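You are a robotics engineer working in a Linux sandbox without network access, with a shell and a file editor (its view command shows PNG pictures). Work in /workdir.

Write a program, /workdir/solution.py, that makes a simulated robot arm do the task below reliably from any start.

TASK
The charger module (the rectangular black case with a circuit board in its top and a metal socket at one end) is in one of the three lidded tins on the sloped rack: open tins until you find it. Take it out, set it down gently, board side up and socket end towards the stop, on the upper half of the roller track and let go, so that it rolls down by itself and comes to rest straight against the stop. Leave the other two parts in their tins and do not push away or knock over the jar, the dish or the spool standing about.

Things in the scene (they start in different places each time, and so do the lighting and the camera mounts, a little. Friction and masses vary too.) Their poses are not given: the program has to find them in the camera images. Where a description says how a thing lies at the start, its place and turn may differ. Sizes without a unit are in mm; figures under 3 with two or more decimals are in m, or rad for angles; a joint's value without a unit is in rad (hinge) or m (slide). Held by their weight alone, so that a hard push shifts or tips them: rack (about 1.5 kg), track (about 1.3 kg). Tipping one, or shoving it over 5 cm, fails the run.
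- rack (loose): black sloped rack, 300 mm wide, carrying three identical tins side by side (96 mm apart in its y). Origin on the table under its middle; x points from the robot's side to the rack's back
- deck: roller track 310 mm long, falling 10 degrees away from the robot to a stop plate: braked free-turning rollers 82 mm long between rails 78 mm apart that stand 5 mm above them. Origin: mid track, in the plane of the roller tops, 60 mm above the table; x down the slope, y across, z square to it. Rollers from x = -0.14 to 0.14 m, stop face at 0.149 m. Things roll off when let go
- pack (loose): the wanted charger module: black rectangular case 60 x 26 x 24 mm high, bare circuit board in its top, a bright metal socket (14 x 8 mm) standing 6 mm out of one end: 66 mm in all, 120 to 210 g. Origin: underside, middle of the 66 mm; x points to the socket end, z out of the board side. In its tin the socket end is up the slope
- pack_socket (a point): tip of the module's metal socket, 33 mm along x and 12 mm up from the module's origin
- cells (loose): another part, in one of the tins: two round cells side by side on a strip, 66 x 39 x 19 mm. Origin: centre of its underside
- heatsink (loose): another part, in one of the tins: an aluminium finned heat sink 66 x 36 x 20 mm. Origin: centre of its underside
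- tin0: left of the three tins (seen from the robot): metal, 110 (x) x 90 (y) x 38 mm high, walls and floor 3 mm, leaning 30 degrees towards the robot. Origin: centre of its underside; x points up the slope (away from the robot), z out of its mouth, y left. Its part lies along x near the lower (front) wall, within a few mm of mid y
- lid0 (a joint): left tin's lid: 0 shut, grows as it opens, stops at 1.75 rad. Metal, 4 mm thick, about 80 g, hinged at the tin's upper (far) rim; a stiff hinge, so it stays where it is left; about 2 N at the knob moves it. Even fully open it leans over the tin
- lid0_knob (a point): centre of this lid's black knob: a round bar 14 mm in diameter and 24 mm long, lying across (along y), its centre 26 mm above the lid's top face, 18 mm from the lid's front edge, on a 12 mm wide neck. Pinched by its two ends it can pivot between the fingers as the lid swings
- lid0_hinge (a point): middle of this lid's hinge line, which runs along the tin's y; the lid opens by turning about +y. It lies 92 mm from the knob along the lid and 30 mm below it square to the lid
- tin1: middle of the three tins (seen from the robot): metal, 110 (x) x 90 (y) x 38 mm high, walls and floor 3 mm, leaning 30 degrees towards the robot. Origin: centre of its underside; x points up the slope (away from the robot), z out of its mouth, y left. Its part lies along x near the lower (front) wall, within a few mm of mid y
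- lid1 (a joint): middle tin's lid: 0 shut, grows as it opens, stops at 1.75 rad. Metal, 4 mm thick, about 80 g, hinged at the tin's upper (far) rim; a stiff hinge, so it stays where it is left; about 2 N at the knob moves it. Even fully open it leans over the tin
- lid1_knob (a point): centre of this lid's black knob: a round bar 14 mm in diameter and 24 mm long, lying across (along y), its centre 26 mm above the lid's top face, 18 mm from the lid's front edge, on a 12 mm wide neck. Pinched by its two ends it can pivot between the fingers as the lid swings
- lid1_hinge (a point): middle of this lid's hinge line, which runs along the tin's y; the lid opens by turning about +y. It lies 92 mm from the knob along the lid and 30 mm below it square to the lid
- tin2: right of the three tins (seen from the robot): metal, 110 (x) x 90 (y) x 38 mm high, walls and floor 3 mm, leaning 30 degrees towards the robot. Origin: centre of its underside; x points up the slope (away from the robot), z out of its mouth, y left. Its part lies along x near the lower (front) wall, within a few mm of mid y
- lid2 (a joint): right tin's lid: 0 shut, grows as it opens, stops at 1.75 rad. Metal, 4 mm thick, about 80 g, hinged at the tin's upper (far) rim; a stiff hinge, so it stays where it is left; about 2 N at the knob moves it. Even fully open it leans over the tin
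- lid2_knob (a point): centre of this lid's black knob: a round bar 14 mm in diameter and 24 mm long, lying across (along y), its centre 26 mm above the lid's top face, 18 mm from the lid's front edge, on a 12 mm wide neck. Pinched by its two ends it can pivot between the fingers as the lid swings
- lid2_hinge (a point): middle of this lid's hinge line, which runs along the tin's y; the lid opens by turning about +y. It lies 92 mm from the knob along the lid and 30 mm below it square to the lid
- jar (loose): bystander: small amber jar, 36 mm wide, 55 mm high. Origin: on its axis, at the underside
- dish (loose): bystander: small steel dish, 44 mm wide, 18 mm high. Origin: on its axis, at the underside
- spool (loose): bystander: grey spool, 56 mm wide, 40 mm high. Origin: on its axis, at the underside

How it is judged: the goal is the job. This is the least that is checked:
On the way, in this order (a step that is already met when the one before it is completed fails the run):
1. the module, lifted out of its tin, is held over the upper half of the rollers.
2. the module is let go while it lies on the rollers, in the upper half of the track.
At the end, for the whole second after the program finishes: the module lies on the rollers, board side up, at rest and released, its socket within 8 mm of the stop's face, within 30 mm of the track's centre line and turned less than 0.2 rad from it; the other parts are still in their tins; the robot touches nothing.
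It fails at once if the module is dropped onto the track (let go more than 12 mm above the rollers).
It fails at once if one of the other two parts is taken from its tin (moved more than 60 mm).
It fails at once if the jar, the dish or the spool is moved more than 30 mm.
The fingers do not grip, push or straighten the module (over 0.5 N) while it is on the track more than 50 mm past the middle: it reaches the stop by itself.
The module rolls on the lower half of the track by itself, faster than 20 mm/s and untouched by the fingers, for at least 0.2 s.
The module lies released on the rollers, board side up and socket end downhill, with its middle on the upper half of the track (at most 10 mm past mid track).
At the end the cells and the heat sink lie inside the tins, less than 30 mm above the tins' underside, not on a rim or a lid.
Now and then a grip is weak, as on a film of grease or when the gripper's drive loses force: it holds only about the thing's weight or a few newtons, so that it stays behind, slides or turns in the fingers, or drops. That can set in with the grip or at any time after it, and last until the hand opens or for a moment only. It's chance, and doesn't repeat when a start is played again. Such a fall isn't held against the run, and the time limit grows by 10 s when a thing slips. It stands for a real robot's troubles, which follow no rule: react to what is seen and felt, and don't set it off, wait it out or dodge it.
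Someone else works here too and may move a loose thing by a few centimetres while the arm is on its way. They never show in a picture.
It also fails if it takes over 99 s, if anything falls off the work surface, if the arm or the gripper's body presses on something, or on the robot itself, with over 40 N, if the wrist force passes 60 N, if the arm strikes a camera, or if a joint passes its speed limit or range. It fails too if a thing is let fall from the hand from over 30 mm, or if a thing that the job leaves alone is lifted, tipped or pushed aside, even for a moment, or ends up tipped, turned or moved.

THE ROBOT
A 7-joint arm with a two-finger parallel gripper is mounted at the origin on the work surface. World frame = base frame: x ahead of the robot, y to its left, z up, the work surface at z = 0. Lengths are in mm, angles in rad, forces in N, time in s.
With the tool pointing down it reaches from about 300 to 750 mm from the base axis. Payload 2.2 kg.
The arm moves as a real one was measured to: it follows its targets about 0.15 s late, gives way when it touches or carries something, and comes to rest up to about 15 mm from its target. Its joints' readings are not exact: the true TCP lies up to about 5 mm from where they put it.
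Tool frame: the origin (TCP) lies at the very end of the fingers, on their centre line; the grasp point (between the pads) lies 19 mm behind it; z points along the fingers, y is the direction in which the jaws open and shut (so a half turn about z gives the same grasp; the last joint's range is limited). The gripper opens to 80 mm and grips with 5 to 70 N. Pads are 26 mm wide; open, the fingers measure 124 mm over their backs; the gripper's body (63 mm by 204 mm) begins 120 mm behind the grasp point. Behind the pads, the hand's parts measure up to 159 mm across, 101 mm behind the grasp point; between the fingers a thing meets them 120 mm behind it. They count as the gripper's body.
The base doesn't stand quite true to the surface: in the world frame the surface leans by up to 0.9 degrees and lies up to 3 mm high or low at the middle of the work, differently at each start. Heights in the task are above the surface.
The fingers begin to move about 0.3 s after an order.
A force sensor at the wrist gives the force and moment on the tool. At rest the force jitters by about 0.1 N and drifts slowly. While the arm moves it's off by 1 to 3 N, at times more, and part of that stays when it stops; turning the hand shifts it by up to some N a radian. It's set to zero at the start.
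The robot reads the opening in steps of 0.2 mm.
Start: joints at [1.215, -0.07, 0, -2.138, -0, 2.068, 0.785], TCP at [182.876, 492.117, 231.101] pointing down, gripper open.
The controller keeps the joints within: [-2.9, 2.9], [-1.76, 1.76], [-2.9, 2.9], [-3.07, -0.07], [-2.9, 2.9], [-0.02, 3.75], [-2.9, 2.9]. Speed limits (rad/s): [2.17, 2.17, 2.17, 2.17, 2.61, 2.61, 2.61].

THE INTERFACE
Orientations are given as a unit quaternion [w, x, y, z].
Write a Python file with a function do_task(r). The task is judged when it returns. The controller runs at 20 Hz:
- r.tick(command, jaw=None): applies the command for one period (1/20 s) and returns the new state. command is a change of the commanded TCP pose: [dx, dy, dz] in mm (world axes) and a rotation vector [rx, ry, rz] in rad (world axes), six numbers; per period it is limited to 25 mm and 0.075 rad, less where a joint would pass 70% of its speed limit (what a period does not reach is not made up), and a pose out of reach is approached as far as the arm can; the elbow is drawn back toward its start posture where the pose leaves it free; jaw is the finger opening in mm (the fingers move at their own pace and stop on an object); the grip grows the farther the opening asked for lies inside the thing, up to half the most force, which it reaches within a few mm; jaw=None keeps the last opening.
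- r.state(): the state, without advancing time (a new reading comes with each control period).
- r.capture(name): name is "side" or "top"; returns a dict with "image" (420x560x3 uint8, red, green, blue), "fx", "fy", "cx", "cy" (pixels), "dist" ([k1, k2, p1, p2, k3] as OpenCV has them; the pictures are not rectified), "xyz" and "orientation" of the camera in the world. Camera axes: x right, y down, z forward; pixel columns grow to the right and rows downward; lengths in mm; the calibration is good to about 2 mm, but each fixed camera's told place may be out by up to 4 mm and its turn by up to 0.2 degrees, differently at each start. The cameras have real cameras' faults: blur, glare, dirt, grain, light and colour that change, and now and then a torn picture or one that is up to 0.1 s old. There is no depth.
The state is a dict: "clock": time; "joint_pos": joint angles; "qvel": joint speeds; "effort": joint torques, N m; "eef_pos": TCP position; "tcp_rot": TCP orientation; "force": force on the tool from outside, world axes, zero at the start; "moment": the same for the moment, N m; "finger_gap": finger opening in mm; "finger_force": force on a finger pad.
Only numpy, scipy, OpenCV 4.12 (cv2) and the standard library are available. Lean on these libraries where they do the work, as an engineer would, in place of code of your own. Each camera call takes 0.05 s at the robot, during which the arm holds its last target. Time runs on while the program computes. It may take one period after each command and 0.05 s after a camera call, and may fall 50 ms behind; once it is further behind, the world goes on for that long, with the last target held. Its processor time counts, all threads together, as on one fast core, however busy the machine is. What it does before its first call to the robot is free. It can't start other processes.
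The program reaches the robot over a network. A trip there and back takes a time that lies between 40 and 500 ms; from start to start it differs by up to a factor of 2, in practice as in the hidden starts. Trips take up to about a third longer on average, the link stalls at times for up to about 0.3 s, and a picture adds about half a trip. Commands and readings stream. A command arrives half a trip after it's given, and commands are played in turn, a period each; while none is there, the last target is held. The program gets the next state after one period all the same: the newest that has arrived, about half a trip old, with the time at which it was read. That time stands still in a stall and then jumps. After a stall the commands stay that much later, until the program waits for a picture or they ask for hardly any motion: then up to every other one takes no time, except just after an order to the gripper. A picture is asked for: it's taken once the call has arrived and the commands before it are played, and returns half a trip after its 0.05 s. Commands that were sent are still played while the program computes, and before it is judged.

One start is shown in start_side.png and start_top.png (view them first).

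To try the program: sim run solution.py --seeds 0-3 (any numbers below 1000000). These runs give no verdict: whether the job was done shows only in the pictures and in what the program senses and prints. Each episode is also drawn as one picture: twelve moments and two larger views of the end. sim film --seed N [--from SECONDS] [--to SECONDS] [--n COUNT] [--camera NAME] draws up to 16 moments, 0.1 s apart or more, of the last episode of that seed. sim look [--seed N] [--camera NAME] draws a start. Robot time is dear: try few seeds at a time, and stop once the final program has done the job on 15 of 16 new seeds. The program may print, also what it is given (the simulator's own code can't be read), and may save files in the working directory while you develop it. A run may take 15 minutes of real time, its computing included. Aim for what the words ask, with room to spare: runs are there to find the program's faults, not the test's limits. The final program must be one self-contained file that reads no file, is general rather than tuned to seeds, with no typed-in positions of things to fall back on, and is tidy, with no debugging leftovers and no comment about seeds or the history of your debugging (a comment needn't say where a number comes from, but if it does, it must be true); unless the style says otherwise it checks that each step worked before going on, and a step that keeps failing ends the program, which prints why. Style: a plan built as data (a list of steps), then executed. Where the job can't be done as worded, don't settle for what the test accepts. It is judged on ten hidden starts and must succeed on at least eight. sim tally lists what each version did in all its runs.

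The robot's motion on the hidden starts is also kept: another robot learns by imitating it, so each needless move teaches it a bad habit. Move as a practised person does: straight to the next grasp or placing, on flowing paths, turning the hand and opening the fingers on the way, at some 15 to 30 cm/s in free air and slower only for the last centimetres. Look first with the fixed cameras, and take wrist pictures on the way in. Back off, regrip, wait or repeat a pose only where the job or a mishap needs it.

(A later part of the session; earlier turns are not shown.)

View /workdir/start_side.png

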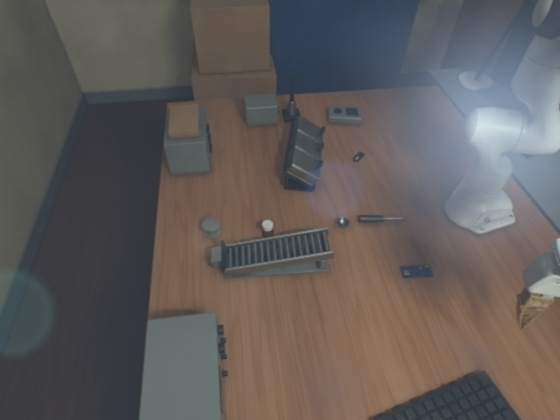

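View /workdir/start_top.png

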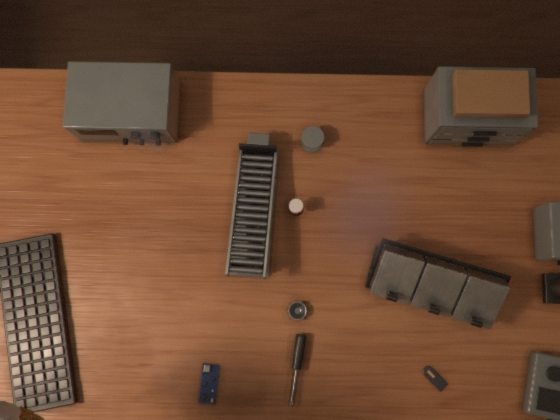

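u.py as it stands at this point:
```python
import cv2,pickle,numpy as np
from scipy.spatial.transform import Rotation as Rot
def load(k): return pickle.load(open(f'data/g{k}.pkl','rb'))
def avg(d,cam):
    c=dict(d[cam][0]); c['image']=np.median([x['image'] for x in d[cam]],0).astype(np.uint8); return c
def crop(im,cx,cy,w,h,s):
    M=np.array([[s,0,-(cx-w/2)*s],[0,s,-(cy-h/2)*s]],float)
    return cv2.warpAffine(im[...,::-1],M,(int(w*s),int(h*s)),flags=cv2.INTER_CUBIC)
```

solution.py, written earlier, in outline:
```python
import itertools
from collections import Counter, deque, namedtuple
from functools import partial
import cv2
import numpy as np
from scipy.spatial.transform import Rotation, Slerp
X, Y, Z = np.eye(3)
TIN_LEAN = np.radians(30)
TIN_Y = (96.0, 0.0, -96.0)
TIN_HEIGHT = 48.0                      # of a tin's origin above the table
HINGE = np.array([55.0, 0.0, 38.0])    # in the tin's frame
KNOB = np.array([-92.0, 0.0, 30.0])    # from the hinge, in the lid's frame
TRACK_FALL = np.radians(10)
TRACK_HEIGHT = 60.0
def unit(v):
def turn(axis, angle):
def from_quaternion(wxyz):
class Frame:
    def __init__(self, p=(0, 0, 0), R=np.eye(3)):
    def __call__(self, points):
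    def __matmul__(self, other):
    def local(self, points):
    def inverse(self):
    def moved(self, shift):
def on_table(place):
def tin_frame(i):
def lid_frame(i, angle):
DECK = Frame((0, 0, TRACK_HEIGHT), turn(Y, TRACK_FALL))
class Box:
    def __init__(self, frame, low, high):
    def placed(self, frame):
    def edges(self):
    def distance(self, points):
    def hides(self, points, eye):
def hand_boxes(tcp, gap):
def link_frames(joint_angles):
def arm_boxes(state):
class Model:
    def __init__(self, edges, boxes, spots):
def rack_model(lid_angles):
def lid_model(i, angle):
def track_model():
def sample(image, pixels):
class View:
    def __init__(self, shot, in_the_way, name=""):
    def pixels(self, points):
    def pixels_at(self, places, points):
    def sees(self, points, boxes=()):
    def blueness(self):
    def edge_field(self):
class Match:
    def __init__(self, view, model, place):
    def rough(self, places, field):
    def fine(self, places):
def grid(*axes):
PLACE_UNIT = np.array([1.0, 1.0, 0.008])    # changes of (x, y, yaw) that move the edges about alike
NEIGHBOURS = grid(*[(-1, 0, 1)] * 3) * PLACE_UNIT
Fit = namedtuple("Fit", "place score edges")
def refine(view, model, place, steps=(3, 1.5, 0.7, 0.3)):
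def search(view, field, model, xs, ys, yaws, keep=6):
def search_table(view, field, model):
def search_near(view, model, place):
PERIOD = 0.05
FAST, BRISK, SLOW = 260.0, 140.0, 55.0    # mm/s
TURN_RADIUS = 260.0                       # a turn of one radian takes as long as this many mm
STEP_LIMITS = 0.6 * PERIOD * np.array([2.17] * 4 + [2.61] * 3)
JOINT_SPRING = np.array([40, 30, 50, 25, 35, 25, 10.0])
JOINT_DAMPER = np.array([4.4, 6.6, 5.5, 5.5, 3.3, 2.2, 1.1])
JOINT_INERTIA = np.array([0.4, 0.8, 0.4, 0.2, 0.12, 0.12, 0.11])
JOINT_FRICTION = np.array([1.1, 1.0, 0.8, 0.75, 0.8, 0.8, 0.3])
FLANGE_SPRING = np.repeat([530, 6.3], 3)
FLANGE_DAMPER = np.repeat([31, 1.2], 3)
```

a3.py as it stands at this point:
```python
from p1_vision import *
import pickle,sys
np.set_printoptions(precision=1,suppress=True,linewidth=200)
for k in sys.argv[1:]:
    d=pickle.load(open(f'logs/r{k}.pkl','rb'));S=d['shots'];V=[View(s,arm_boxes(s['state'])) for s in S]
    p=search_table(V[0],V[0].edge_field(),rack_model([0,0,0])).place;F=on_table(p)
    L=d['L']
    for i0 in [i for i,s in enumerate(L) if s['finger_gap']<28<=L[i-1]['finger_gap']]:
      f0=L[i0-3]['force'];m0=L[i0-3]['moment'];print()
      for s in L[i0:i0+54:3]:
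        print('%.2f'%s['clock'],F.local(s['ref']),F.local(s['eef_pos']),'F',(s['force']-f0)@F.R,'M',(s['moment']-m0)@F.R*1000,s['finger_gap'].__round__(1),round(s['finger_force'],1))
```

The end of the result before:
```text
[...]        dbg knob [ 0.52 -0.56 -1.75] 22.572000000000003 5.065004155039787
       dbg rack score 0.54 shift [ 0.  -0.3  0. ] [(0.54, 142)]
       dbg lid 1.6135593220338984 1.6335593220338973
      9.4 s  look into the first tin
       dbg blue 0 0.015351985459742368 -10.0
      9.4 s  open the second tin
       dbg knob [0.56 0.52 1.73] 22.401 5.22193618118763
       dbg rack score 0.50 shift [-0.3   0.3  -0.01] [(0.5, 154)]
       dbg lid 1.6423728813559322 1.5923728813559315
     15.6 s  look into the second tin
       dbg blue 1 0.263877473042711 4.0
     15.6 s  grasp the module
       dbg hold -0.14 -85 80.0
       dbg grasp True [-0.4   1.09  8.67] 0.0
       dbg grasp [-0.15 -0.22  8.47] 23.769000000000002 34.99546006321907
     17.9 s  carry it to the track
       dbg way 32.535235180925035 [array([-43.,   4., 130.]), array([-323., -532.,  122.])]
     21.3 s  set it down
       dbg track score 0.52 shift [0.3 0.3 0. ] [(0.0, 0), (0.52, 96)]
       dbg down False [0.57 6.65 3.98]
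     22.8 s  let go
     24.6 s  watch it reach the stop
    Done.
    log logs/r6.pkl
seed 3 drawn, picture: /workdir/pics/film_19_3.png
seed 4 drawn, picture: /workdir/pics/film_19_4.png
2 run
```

View /workdir/pics/film_19_3.png

```bash
cd /workdir; cat > a5.py <<'E'
from solution import *
from u import crop
import pickle,sys
np.set_printoptions(precision=1,suppress=True,linewidth=200)
rows=[]
for k in sys.argv[1:]:
    d=pickle.load(open(f'logs/r{k}.pkl','rb'));S=d['shots'];V=[View(s,arm_boxes(s['state'])) for s in S]
    p=search_table(V[-2],V[-2].edge_field(),track_model()).place;F=on_table(p)@DECK;L=d['L']
    i0=[i for i,s in enumerate(L) if 'set_down' in s['tag']][0];f0=L[i0]['force']
    for s in L[i0:i0+50]: print(s['tag'],'%.2f'%s['clock'],F.local(s['ref']),F.local(s['eef_pos']),'F',(s['force']-f0)@F.R,s['moment']@F.R*100,round(s['finger_gap'],1),round(s['finger_force'],1))
    js=[j for j,s in enumerate(S) if s['k']>=i0]
    for c in (0,1): rows.append(np.hstack([crop(V[j].image,*V[j].pixels(F((0,0,0))),160,160,2.2) for j in js[c::2][:5]]))
cv2.imwrite('z.png',np.vstack(rows))
E
python3 a5.py 6 7
```

View /workdir/z.png

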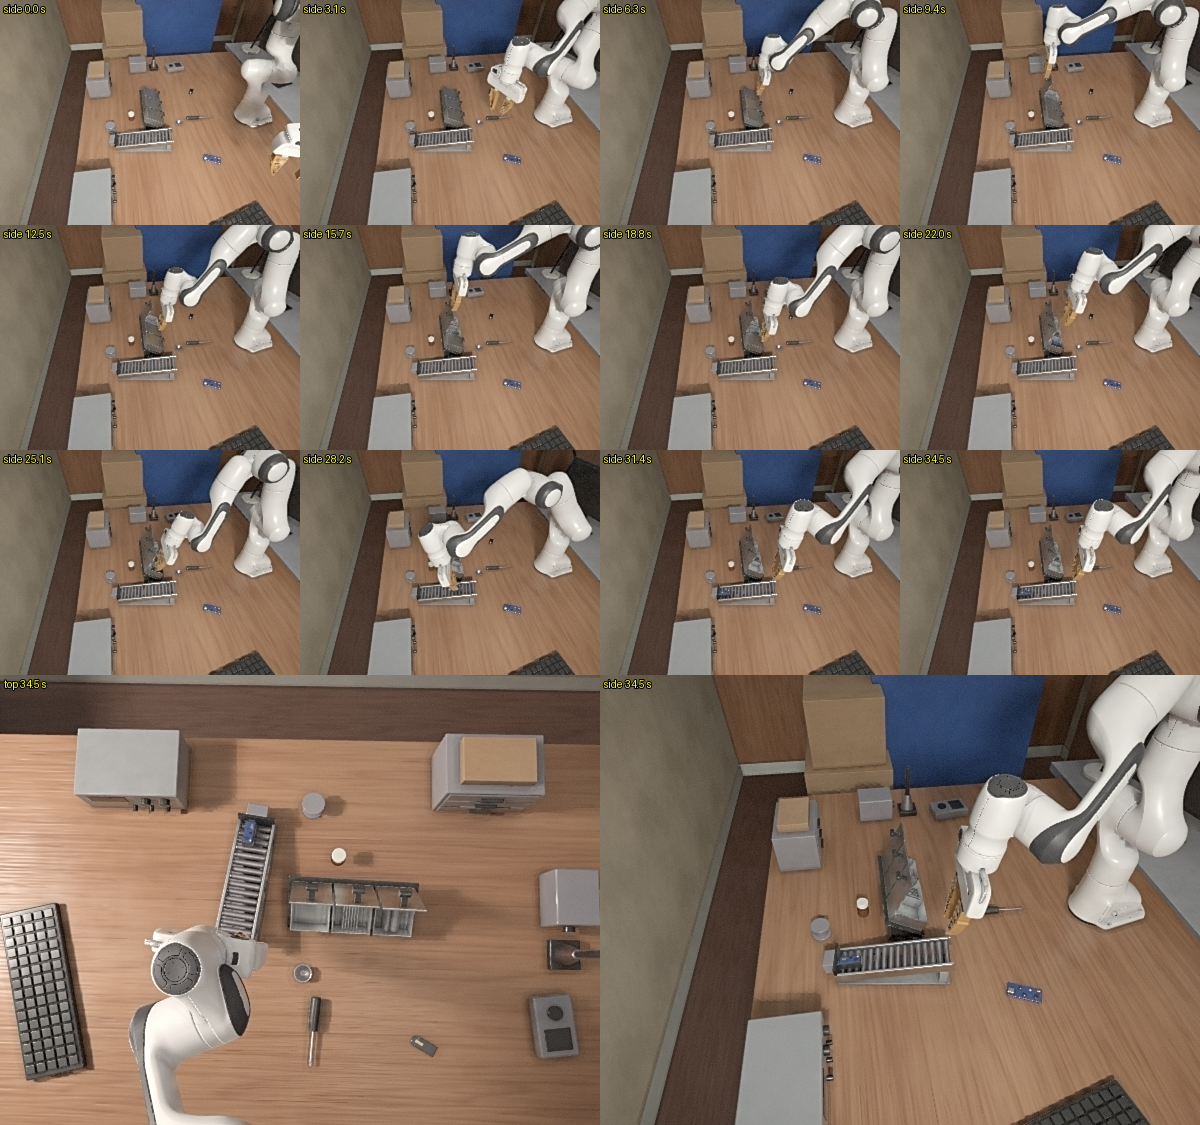

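```text
do_task/set_down/move 21.84 [-82.6   0.6  48.8] [-84.8   2.4  50.3] F [0. 0. 0.] [ 12.1 -75.   -2. ] 23.8 35.0
do_task/set_down/move 21.90 [-82.6   0.6  48.5] [-84.8   2.5  50.3] F [ 0.3 -0.1 -0. ] [ 11.4 -74.1  -2.8] 23.8 35.0
do_task/set_down/move 21.95 [-82.6   0.6  47.8] [-84.8   2.4  50.4] F [-0.  -0.2 -0. ] [ 12.  -73.9  -2.5] 23.8 35.0
do_task/set_down/move 21.99 [-82.6   0.6  46.3] [-84.8   2.4  50.3] F [ 0.  -0.1 -0. ] [ 11.1 -73.6  -2.7] 23.8 35.0
do_task/set_down/move 22.05 [-82.6   0.6  44.1] [-84.8   2.5  50.2] F [0.2 0.1 0.4] [  9.3 -75.8  -3.7] 23.8 35.0
do_task/set_down/move 22.10 [-82.6   0.7  41. ] [-84.9   2.5  49.7] F [-0.  -0.4  0.4] [  8.6 -72.9  -2.4] 23.8 35.0
do_task/set_down/move 22.14 [-82.5   0.7  37.3] [-85.    2.7  48.8] F [ 0.2 -0.5  0.3] [ 12.5 -70.9  -2.1] 23.8 35.0
do_task/set_down/move 22.20 [-82.5   0.8  33.2] [-84.6   2.9  46.4] F [ 0.9 -0.1  0.3] [  8.6 -75.5   0. ] 23.8 35.0
do_task/set_down/move 22.25 [-82.5   0.8  29.1] [-84.3   3.   43.1] F [ 0.7  0.4 -0.3] [  8.8 -75.3  -3.4] 23.8 35.0
do_task/set_down/move 22.30 [-82.4   0.8  25.3] [-84.1   3.4  39.2] F [ 0.9 -0.9 -0.6] [  7.2 -73.7  -1.8] 23.8 35.0
do_task/set_down/move 22.34 [-82.4   0.9  22. ] [-84.    3.8  35.6] F [ 1.  -0.7 -0.5] [  7.4 -75.2  -1.9] 23.8 35.0
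do_task/set_down/move 22.39 [-82.4   0.9  19.2] [-83.7   4.3  31.3] F [ 1.3 -0.1 -0. ] [  7.6 -72.2  -4.6] 23.8 35.0
do_task/set_down/move 22.45 [-82.4   0.9  17. ] [-83.4   4.9  26.8] F [ 0.3  0.4 -1.5] [  6.4 -73.6  -1.7] 23.8 35.0
do_task/set_down/move 22.50 [-82.4   0.9  15.1] [-83.    5.4  23.5] F [ 0.6 -0.2 -0.9] [  7.6 -75.   -2.7] 23.8 35.0
do_task/set_down/move 22.55 [-82.4   0.9  13.6] [-82.7   5.8  20.8] F [ 0.5 -0.4 -0.7] [  6.4 -73.8  -2.8] 23.8 35.0
do_task/set_down/move 22.59 [-82.4   0.9  12.2] [-82.5   6.1  19.1] F [ 0.6 -0.5 -1.2] [  7.4 -74.1  -3.3] 23.8 35.0
do_task/set_down/move 22.65 [-82.4   0.9  10.8] [-82.3   6.6  17. ] F [ 0.2 -0.2 -0.6] [  4.  -73.   -2.9] 23.8 35.0
do_task/set_down/move 22.70 [-82.4   0.9   9.4] [-82.1   6.9  15.5] F [ 0.4 -0.7 -0.2] [  5.5 -74.   -3.2] 23.8 35.0
do_task/set_down/move 22.74 [-82.4   0.9   8. ] [-82.    7.3  14.2] F [-0.2 -0.6 -0.1] [  6.2 -73.9  -1.2] 23.8 35.0
do_task/set_down/move 22.80 [-82.4   0.9   6.6] [-81.8   7.6  12.9] F [-0.7 -0.6  7.5] [ -2.5 -11.2  -0.8] 23.8 35.0
do_task/let_go/wait 22.85 [-81.8   7.6  12.9] [-81.1   7.5  12.9] F [ 0.  -0.5  6.6] [ 13.4 -32.5  -3.3] 23.8 35.0
do_task/let_go/wait 22.90 [-81.8   7.6  12.9] [-80.5   7.6  12.8] F [ 0.5 -0.7  8.4] [  1.2 -23.3  -2.5] 23.8 35.0
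do_task/let_go/wait 22.95 [-81.8   7.6  12.9] [-80.    7.6  12.7] F [ 0.5 -0.8  8.9] [ -4.8 -16.6  -0.9] 23.8 35.0
do_task/let_go/wait 23.00 [-81.8   7.6  12.9] [-79.4   7.8  12.7] F [-0.2 -1.7  9. ] [-31.2 -11.    1.3] 23.8 35.0
do_task/let_go/wait 23.05 [-81.8   7.6  12.9] [-78.6   8.5  13. ] F [-0.1 -2.3  4.3] [-40.2 -45.    2.6] 23.8 35.0
do_task/let_go/wait 23.09 [-81.8   7.6  12.9] [-77.9  10.   12.9] F [-0.4 -1.9  4.6] [-33.7 -34.8   3.4] 23.8 35.0
do_task/let_go/wait 23.15 [-81.8   7.6  12.9] [-76.9  12.2  13. ] F [ 0.1 -1.4  4.4] [-23.1 -41.6   0.8] 23.8 35.0
do_task/let_go/wait 23.19 [-81.8   7.6  12.9] [-76.3  13.6  13. ] F [ 0.2 -1.   4.4] [-21.4 -39.6   2.6] 23.8 35.0
do_task/let_go/wait 23.25 [-81.8   7.6  12.9] [-75.8  14.7  12.9] F [-0.  -1.1  3.9] [-21.9 -46.8   1.4] 25.5 4.3
do_task/let_go/wait 23.29 [-81.8   7.6  12.9] [-75.7  15.2  12.8] F [ 0.  -0.3  1.7] [  2.6 -57.6  -0.5] 28.6 0.0
do_task/let_go/wait 23.34 [-81.8   7.6  12.9] [-75.6  15.5  12.6] F [-0.2 -0.6  1.5] [  4.5 -56.7  -1.7] 33.0 0.0
do_task/let_go/move 23.39 [-81.8   7.6  13. ] [-75.7  15.6  12.4] F [-0.2 -0.8  1.5] [  7.5 -51.5  -2.4] 37.8 0.0
do_task/let_go/move 23.45 [-81.9   7.6  13.5] [-75.7  15.6  12.2] F [-0.2 -0.8  1.8] [  4.3 -53.3  -3.8] 43.6 0.0
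do_task/let_go/move 23.50 [-82.1   7.6  14.7] [-75.8  15.6  12. ] F [-0.4 -0.6  1.6] [  4.  -51.7  -2.7] 46.5 0.0
do_task/let_go/move 23.55 [-82.5   7.6  16.9] [-75.8  15.6  11.9] F [-0.  -0.5  1.5] [  7.7 -52.8  -3.3] 47.5 0.0
do_task/let_go/move 23.59 [-83.1   7.6  20.3] [-75.8  15.6  11.9] F [-0.1 -0.6  1.1] [  8.1 -54.5  -4.4] 47.7 0.0
do_task/let_go/move 23.65 [-84.    7.6  25. ] [-76.2  14.9  12.7] F [ 0.4 -0.9  0.3] [  2.5 -67.2  -4.8] 47.9 0.0
do_task/let_go/move 23.69 [-85.1   7.5  30.7] [-77.7  14.6  14.4] F [ 0.4 -0.9  0.3] [  6.7 -62.   -1.8] 48.1 0.0
do_task/let_go/move 23.75 [-86.7   7.5  37. ] [-80.9  13.7  19.3] F [-0.1  0.   0.5] [ 11.  -57.7  -3.2] 48.1 0.0
do_task/let_go/move 23.80 [-89.3   7.4  43.4] [-83.5  12.1  25.4] F [ 0.5 -1.3  1.9] [ 11.1 -58.7  -2.9] 48.1 0.0
do_task/let_go/move 23.84 [-93.3   7.2  49.6] [-85.7  10.3  31.4] F [ 0.6 -0.2  1.8] [  7.3 -61.5  -3.7] 48.1 0.0
do_task/let_go/move 23.90 [-99.2   6.8  55.2] [-89.3   8.   39.9] F [ 1.5 -0.5  1.3] [ 11.1 -63.8  -1.5] 48.1 0.0
do_task/let_go/move 23.94 [-107.     6.3   60.3] [-92.4   6.8  45.9] F [ 1.5 -0.8  0.9] [  8.7 -67.7  -0.9] 48.1 0.0
do_task/let_go/move 24.00 [-116.6    5.7   65. ] [-97.6   5.5  53.4] F [ 1.9 -0.4  2. ] [ 10.1 -79.6   1. ] 48.1 0.0
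do_task/let_go/move 24.05 [-127.6    4.9   69.3] [-105.     5.3   59. ] F [2.3 1.  2.4] [ 15.8 -65.8  -0.9] 48.1 0.0
do_task/let_go/move 24.10 [-139.4    4.1   73.4] [-112.9    5.1   64.1] F [1.9 0.2 2. ] [ 14.8 -56.8  -0.5] 48.1 0.0
do_task/let_go/move 24.14 [-151.2    3.3   77.2] [-119.2    4.8   67.9] F [2.  0.  2.2] [ 14.4 -53.5  -1.8] 48.1 0.0
do_task/let_go/move 24.20 [-162.2    2.5   80.8] [-128.1    4.1   72.3] F [ 0.9 -0.5  1.4] [ 11.6 -47.3  -1.7] 48.1 0.0
do_task/let_go/move 24.24 [-171.8    1.8   83.9] [-134.5    3.7   74.8] F [ 0.8 -0.1  1.4] [ 10.5 -42.7  -1.5] 48.1 0.0
do_task/let_go/move 24.30 [-179.5    1.3   86.4] [-143.3    3.4   77.4] F [-0.1 -0.8  1.9] [ 11.2 -31.5  -1.2] 48.1 0.0
do_task/set_down/move 27.37 [  9.9 -19.4  57.1] [  2.4 -24.9  59.9] F [0. 0. 0.] [  9.2 -73.8   1.7] 23.6 35.0
do_task/set_down/move 27.42 [  9.6 -19.   56.9] [  2.4 -25.   60.1] F [-0.1  0.1 -0.2] [  9.9 -74.4   1.2] 23.6 35.0
do_task/set_down/move 27.47 [  8.9 -18.1  56.6] [  2.4 -25.   60.2] F [-0.2 -0.  -0.3] [  5.6 -73.2   0.5] 23.6 35.0
do_task/set_down/move 27.52 [  7.6 -16.4  55.9] [  2.3 -24.9  60.2] F [-0.2 -0.4 -0.9] [  3.1 -74.9   1.7] 23.6 35.0
do_task/set_down/move 27.57 [  5.7 -14.   54.8] [  2.  -24.2  60. ] F [ 0.6 -0.6 -0.6] [ -1.5 -83.8   2.5] 23.6 35.0
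do_task/set_down/move 27.62 [  3.3 -10.9  53.1] [  0.9 -22.3  59.3] F [ 1.6 -1.2  0.4] [ -6.9 -80.7   4.9] 23.6 35.0
do_task/set_down/move 27.67 [ 0.8 -7.7 50.9] [ -0.8 -18.7  57.9] F [ 0.4 -1.3  0.6] [ -7.1 -82.1   2.9] 23.6 35.0
do_task/set_down/move 27.72 [-1.5 -4.7 48.1] [ -3.1 -13.8  55.8] F [ 0.4 -0.8  1.8] [  4.  -82.4   2.1] 23.6 35.0
do_task/set_down/move 27.77 [-3.3 -2.5 44.7] [-5.9 -8.4 53.4] F [-0.7 -0.8  0.3] [ 11.7 -74.2  -1.1] 23.6 35.0
do_task/set_down/move 27.82 [-4.4 -1.  40.9] [-8.6 -3.7 50.6] F [-0.1  0.3  0.8] [ 16.9 -72.9  -0.7] 23.6 35.0
do_task/set_down/move 27.87 [-5.  -0.3 36.9] [-10.7  -0.3  47.4] F [-0.3  0.9  0. ] [ 16.9 -69.9  -1.9] 23.6 35.0
do_task/set_down/move 27.92 [-5.2  0.  33. ] [-12.1   1.7  43.9] F [-0.   1.5 -0.4] [ 15.2 -70.8   0.3] 23.6 35.0
do_task/set_down/move 27.97 [-5.3  0.1 29.4] [-12.8   2.8  40.2] F [ 0.7  0.5 -0.3] [  9.6 -76.9  -0.2] 23.6 35.0
do_task/set_down/move 28.02 [-5.3  0.1 26.3] [-13.2   3.1  36.7] F [ 0.1  0.3 -0.8] [  5.2 -77.5  -2.8] 23.6 35.0
do_task/set_down/move 28.07 [-5.3  0.1 23.7] [-13.5   3.2  33.5] F [ 0.2  0.1 -0.6] [  0.7 -77.7  -0.2] 23.6 35.0
do_task/set_down/move 28.12 [-5.3  0.1 21.7] [-13.9   3.4  30.7] F [ 0.3 -0.4 -0.4] [  2.5 -76.9  -1.7] 23.6 35.0
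do_task/set_down/move 28.17 [-5.3  0.1 20. ] [-14.2   3.6  28.3] F [ 0.5  0.2 -0.5] [  2.3 -76.8  -1.2] 23.6 35.0
do_task/set_down/move 28.22 [-5.3  0.1 18.5] [-14.4   3.6  26.2] F [ 0.   0.2 -0.4] [  1.8 -76.9   0.5] 23.6 35.0
do_task/set_down/move 28.27 [-5.3  0.1 17.1] [-14.6   3.6  24.4] F [-0.3  0.1 -0.4] [  3.3 -78.1   0.1] 23.6 35.0
do_task/set_down/move 28.32 [-5.3  0.1 15.7] [-14.7   3.5  22.9] F [ 0.2  0.3 -0.3] [  2.6 -77.8  -0. ] 23.6 35.0
do_task/set_down/move 28.37 [-5.3  0.1 14.3] [-14.9   3.3  21.3] F [-0.4  0.4  0.3] [  0.8 -77.4   0.2] 23.6 35.0
do_task/set_down/move 28.42 [-5.3  0.1 12.9] [-15.    3.1  19.8] F [0.2 0.6 0.4] [  1.2 -76.9   0.3] 23.6 35.0
do_task/set_down/move 28.47 [-5.3  0.1 11.5] [-15.    3.   18.3] F [-0.2  0.7 -0.5] [  1.6 -76.5  -1. ] 23.6 35.0
do_task/set_down/move 28.52 [-5.3  0.1 10.1] [-15.    2.9  16.8] F [0.1 0.9 0. ] [  2.3 -77.7   0.3] 23.6 35.0
do_task/set_down/move 28.57 [-5.3  0.1  8.7] [-14.9   2.7  15.3] F [-0.5  0.7  8.2] [ 17.1 -11.   -3.4] 23.6 35.0
do_task/let_go/wait 28.62 [-14.9   2.7  15.3] [-14.4   2.8  15.3] F [0.1 0.2 4.4] [ -2.5 -54.8   0.2] 23.6 35.0
do_task/let_go/wait 28.67 [-14.9   2.7  15.3] [-14.    2.7  15.3] F [-0.1  0.1  4.2] [  1.6 -55.7  -0.7] 23.6 35.0
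do_task/let_go/wait 28.72 [-14.9   2.7  15.3] [-13.8   2.8  15.2] F [-0.2  0.3  5.6] [ -5.2 -45.    0.8] 23.6 35.0
do_task/let_go/wait 28.77 [-14.9   2.7  15.3] [-13.9   3.2  15.5] F [ 0.6 -1.2  3.5] [-37.  -68.    7.6] 23.6 35.0
do_task/let_go/wait 28.82 [-14.9   2.7  15.3] [-14.8   4.4  15.5] F [0.  0.1 1.3] [-12.1 -72.    2.9] 23.6 35.0
do_task/let_go/wait 28.87 [-14.9   2.7  15.3] [-16.1   5.9  15.5] F [-0.2  0.3  1.7] [ -9.6 -68.5   0.5] 23.6 35.0
do_task/let_go/wait 28.92 [-14.9   2.7  15.3] [-17.2   7.1  15.5] F [-0.3  0.2  1.1] [ -6.9 -62.7   3.3] 23.6 35.0
do_task/let_go/wait 28.97 [-14.9   2.7  15.3] [-17.9   7.8  15.5] F [ 0.  -0.   1.1] [ -2.  -69.6  -0.2] 24.5 9.6
do_task/let_go/wait 29.02 [-14.9   2.7  15.3] [-18.4   8.   15.4] F [-0.2  0.3  2. ] [  2.9 -56.7   1.1] 27.7 0.0
do_task/let_go/wait 29.07 [-14.9   2.7  15.3] [-18.6   8.1  15.4] F [-0.4  0.1  2. ] [  4.  -54.3   0.9] 32.1 0.0
do_task/let_go/move 29.12 [-14.9   2.7  15.4] [-18.7   7.9  15.4] F [-0.3  0.2  1.9] [  4.4 -57.   -2.1] 36.9 0.0
do_task/let_go/move 29.17 [-15.    2.7  15.8] [-18.6   7.7  15.4] F [-0.3  0.5  1.9] [  4.4 -57.8   2.8] 41.9 0.0
do_task/let_go/move 29.22 [-15.2   2.7  17. ] [-18.6   7.4  15.4] F [-0.3  0.2  1.8] [  1.9 -57.8   0.1] 45.8 0.0
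do_task/let_go/move 29.27 [-15.6   2.7  19.2] [-18.4   7.3  15.7] F [-0.5  0.2  1.7] [  2.9 -58.3   0.1] 47.2 0.0
do_task/let_go/move 29.32 [-16.2   2.7  22.7] [-18.2   7.1  16.6] F [-0.6  0.4  1.7] [  4.4 -60.4  -0.4] 47.7 0.0
do_task/let_go/move 29.37 [-17.    2.7  27.4] [-18.7   6.6  18.7] F [0.3 0.3 1.6] [  7.8 -72.7   0.5] 47.9 0.0
do_task/let_go/move 29.42 [-18.1   2.7  33. ] [-20.7   5.7  22.4] F [0.1 0.2 1.7] [  3.  -56.5  -0.9] 48.1 0.0
do_task/let_go/move 29.47 [-19.7   2.7  39.4] [-22.7   5.   27.8] F [-0.7  0.7  0.6] [  2.1 -55.6  -1. ] 48.1 0.0
do_task/let_go/move 29.52 [-22.1   2.6  45.8] [-24.3   4.5  34.6] F [-0.7 -0.6  1.2] [  1.8 -58.3   1.2] 48.1 0.0
do_task/let_go/move 29.57 [-25.8   2.6  52. ] [-26.2   4.   41.6] F [0.  1.4 2.1] [  7.  -69.9  -0.8] 48.1 0.0
do_task/let_go/move 29.62 [-31.1   2.5  57.8] [-28.7   3.4  48.8] F [0.5 0.4 1.4] [ -1.  -68.4   0.4] 48.1 0.0
do_task/let_go/move 29.67 [-38.2   2.3  63. ] [-32.1   3.   55.5] F [2.  0.3 1.9] [  4.6 -84.1  -0.1] 48.1 0.0
do_task/let_go/move 29.68 [-46.7   2.1  67.9] [-33.8   2.8  57.6] F [1.9 0.6 1.6] [  5.  -81.7   0. ] 48.1 0.0
do_task/let_go/move 29.77 [-56.5   1.8  72.4] [-45.3   2.2  66.8] F [0.7 0.4 1.4] [  1.7 -54.9   0.6] 48.1 0.0
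do_task/let_go/move 29.82 [-67.    1.6  76.7] [-51.9   2.3  71. ] F [0.2 1.  1.7] [  9.9 -52.5   0.3] 48.1 0.0
```

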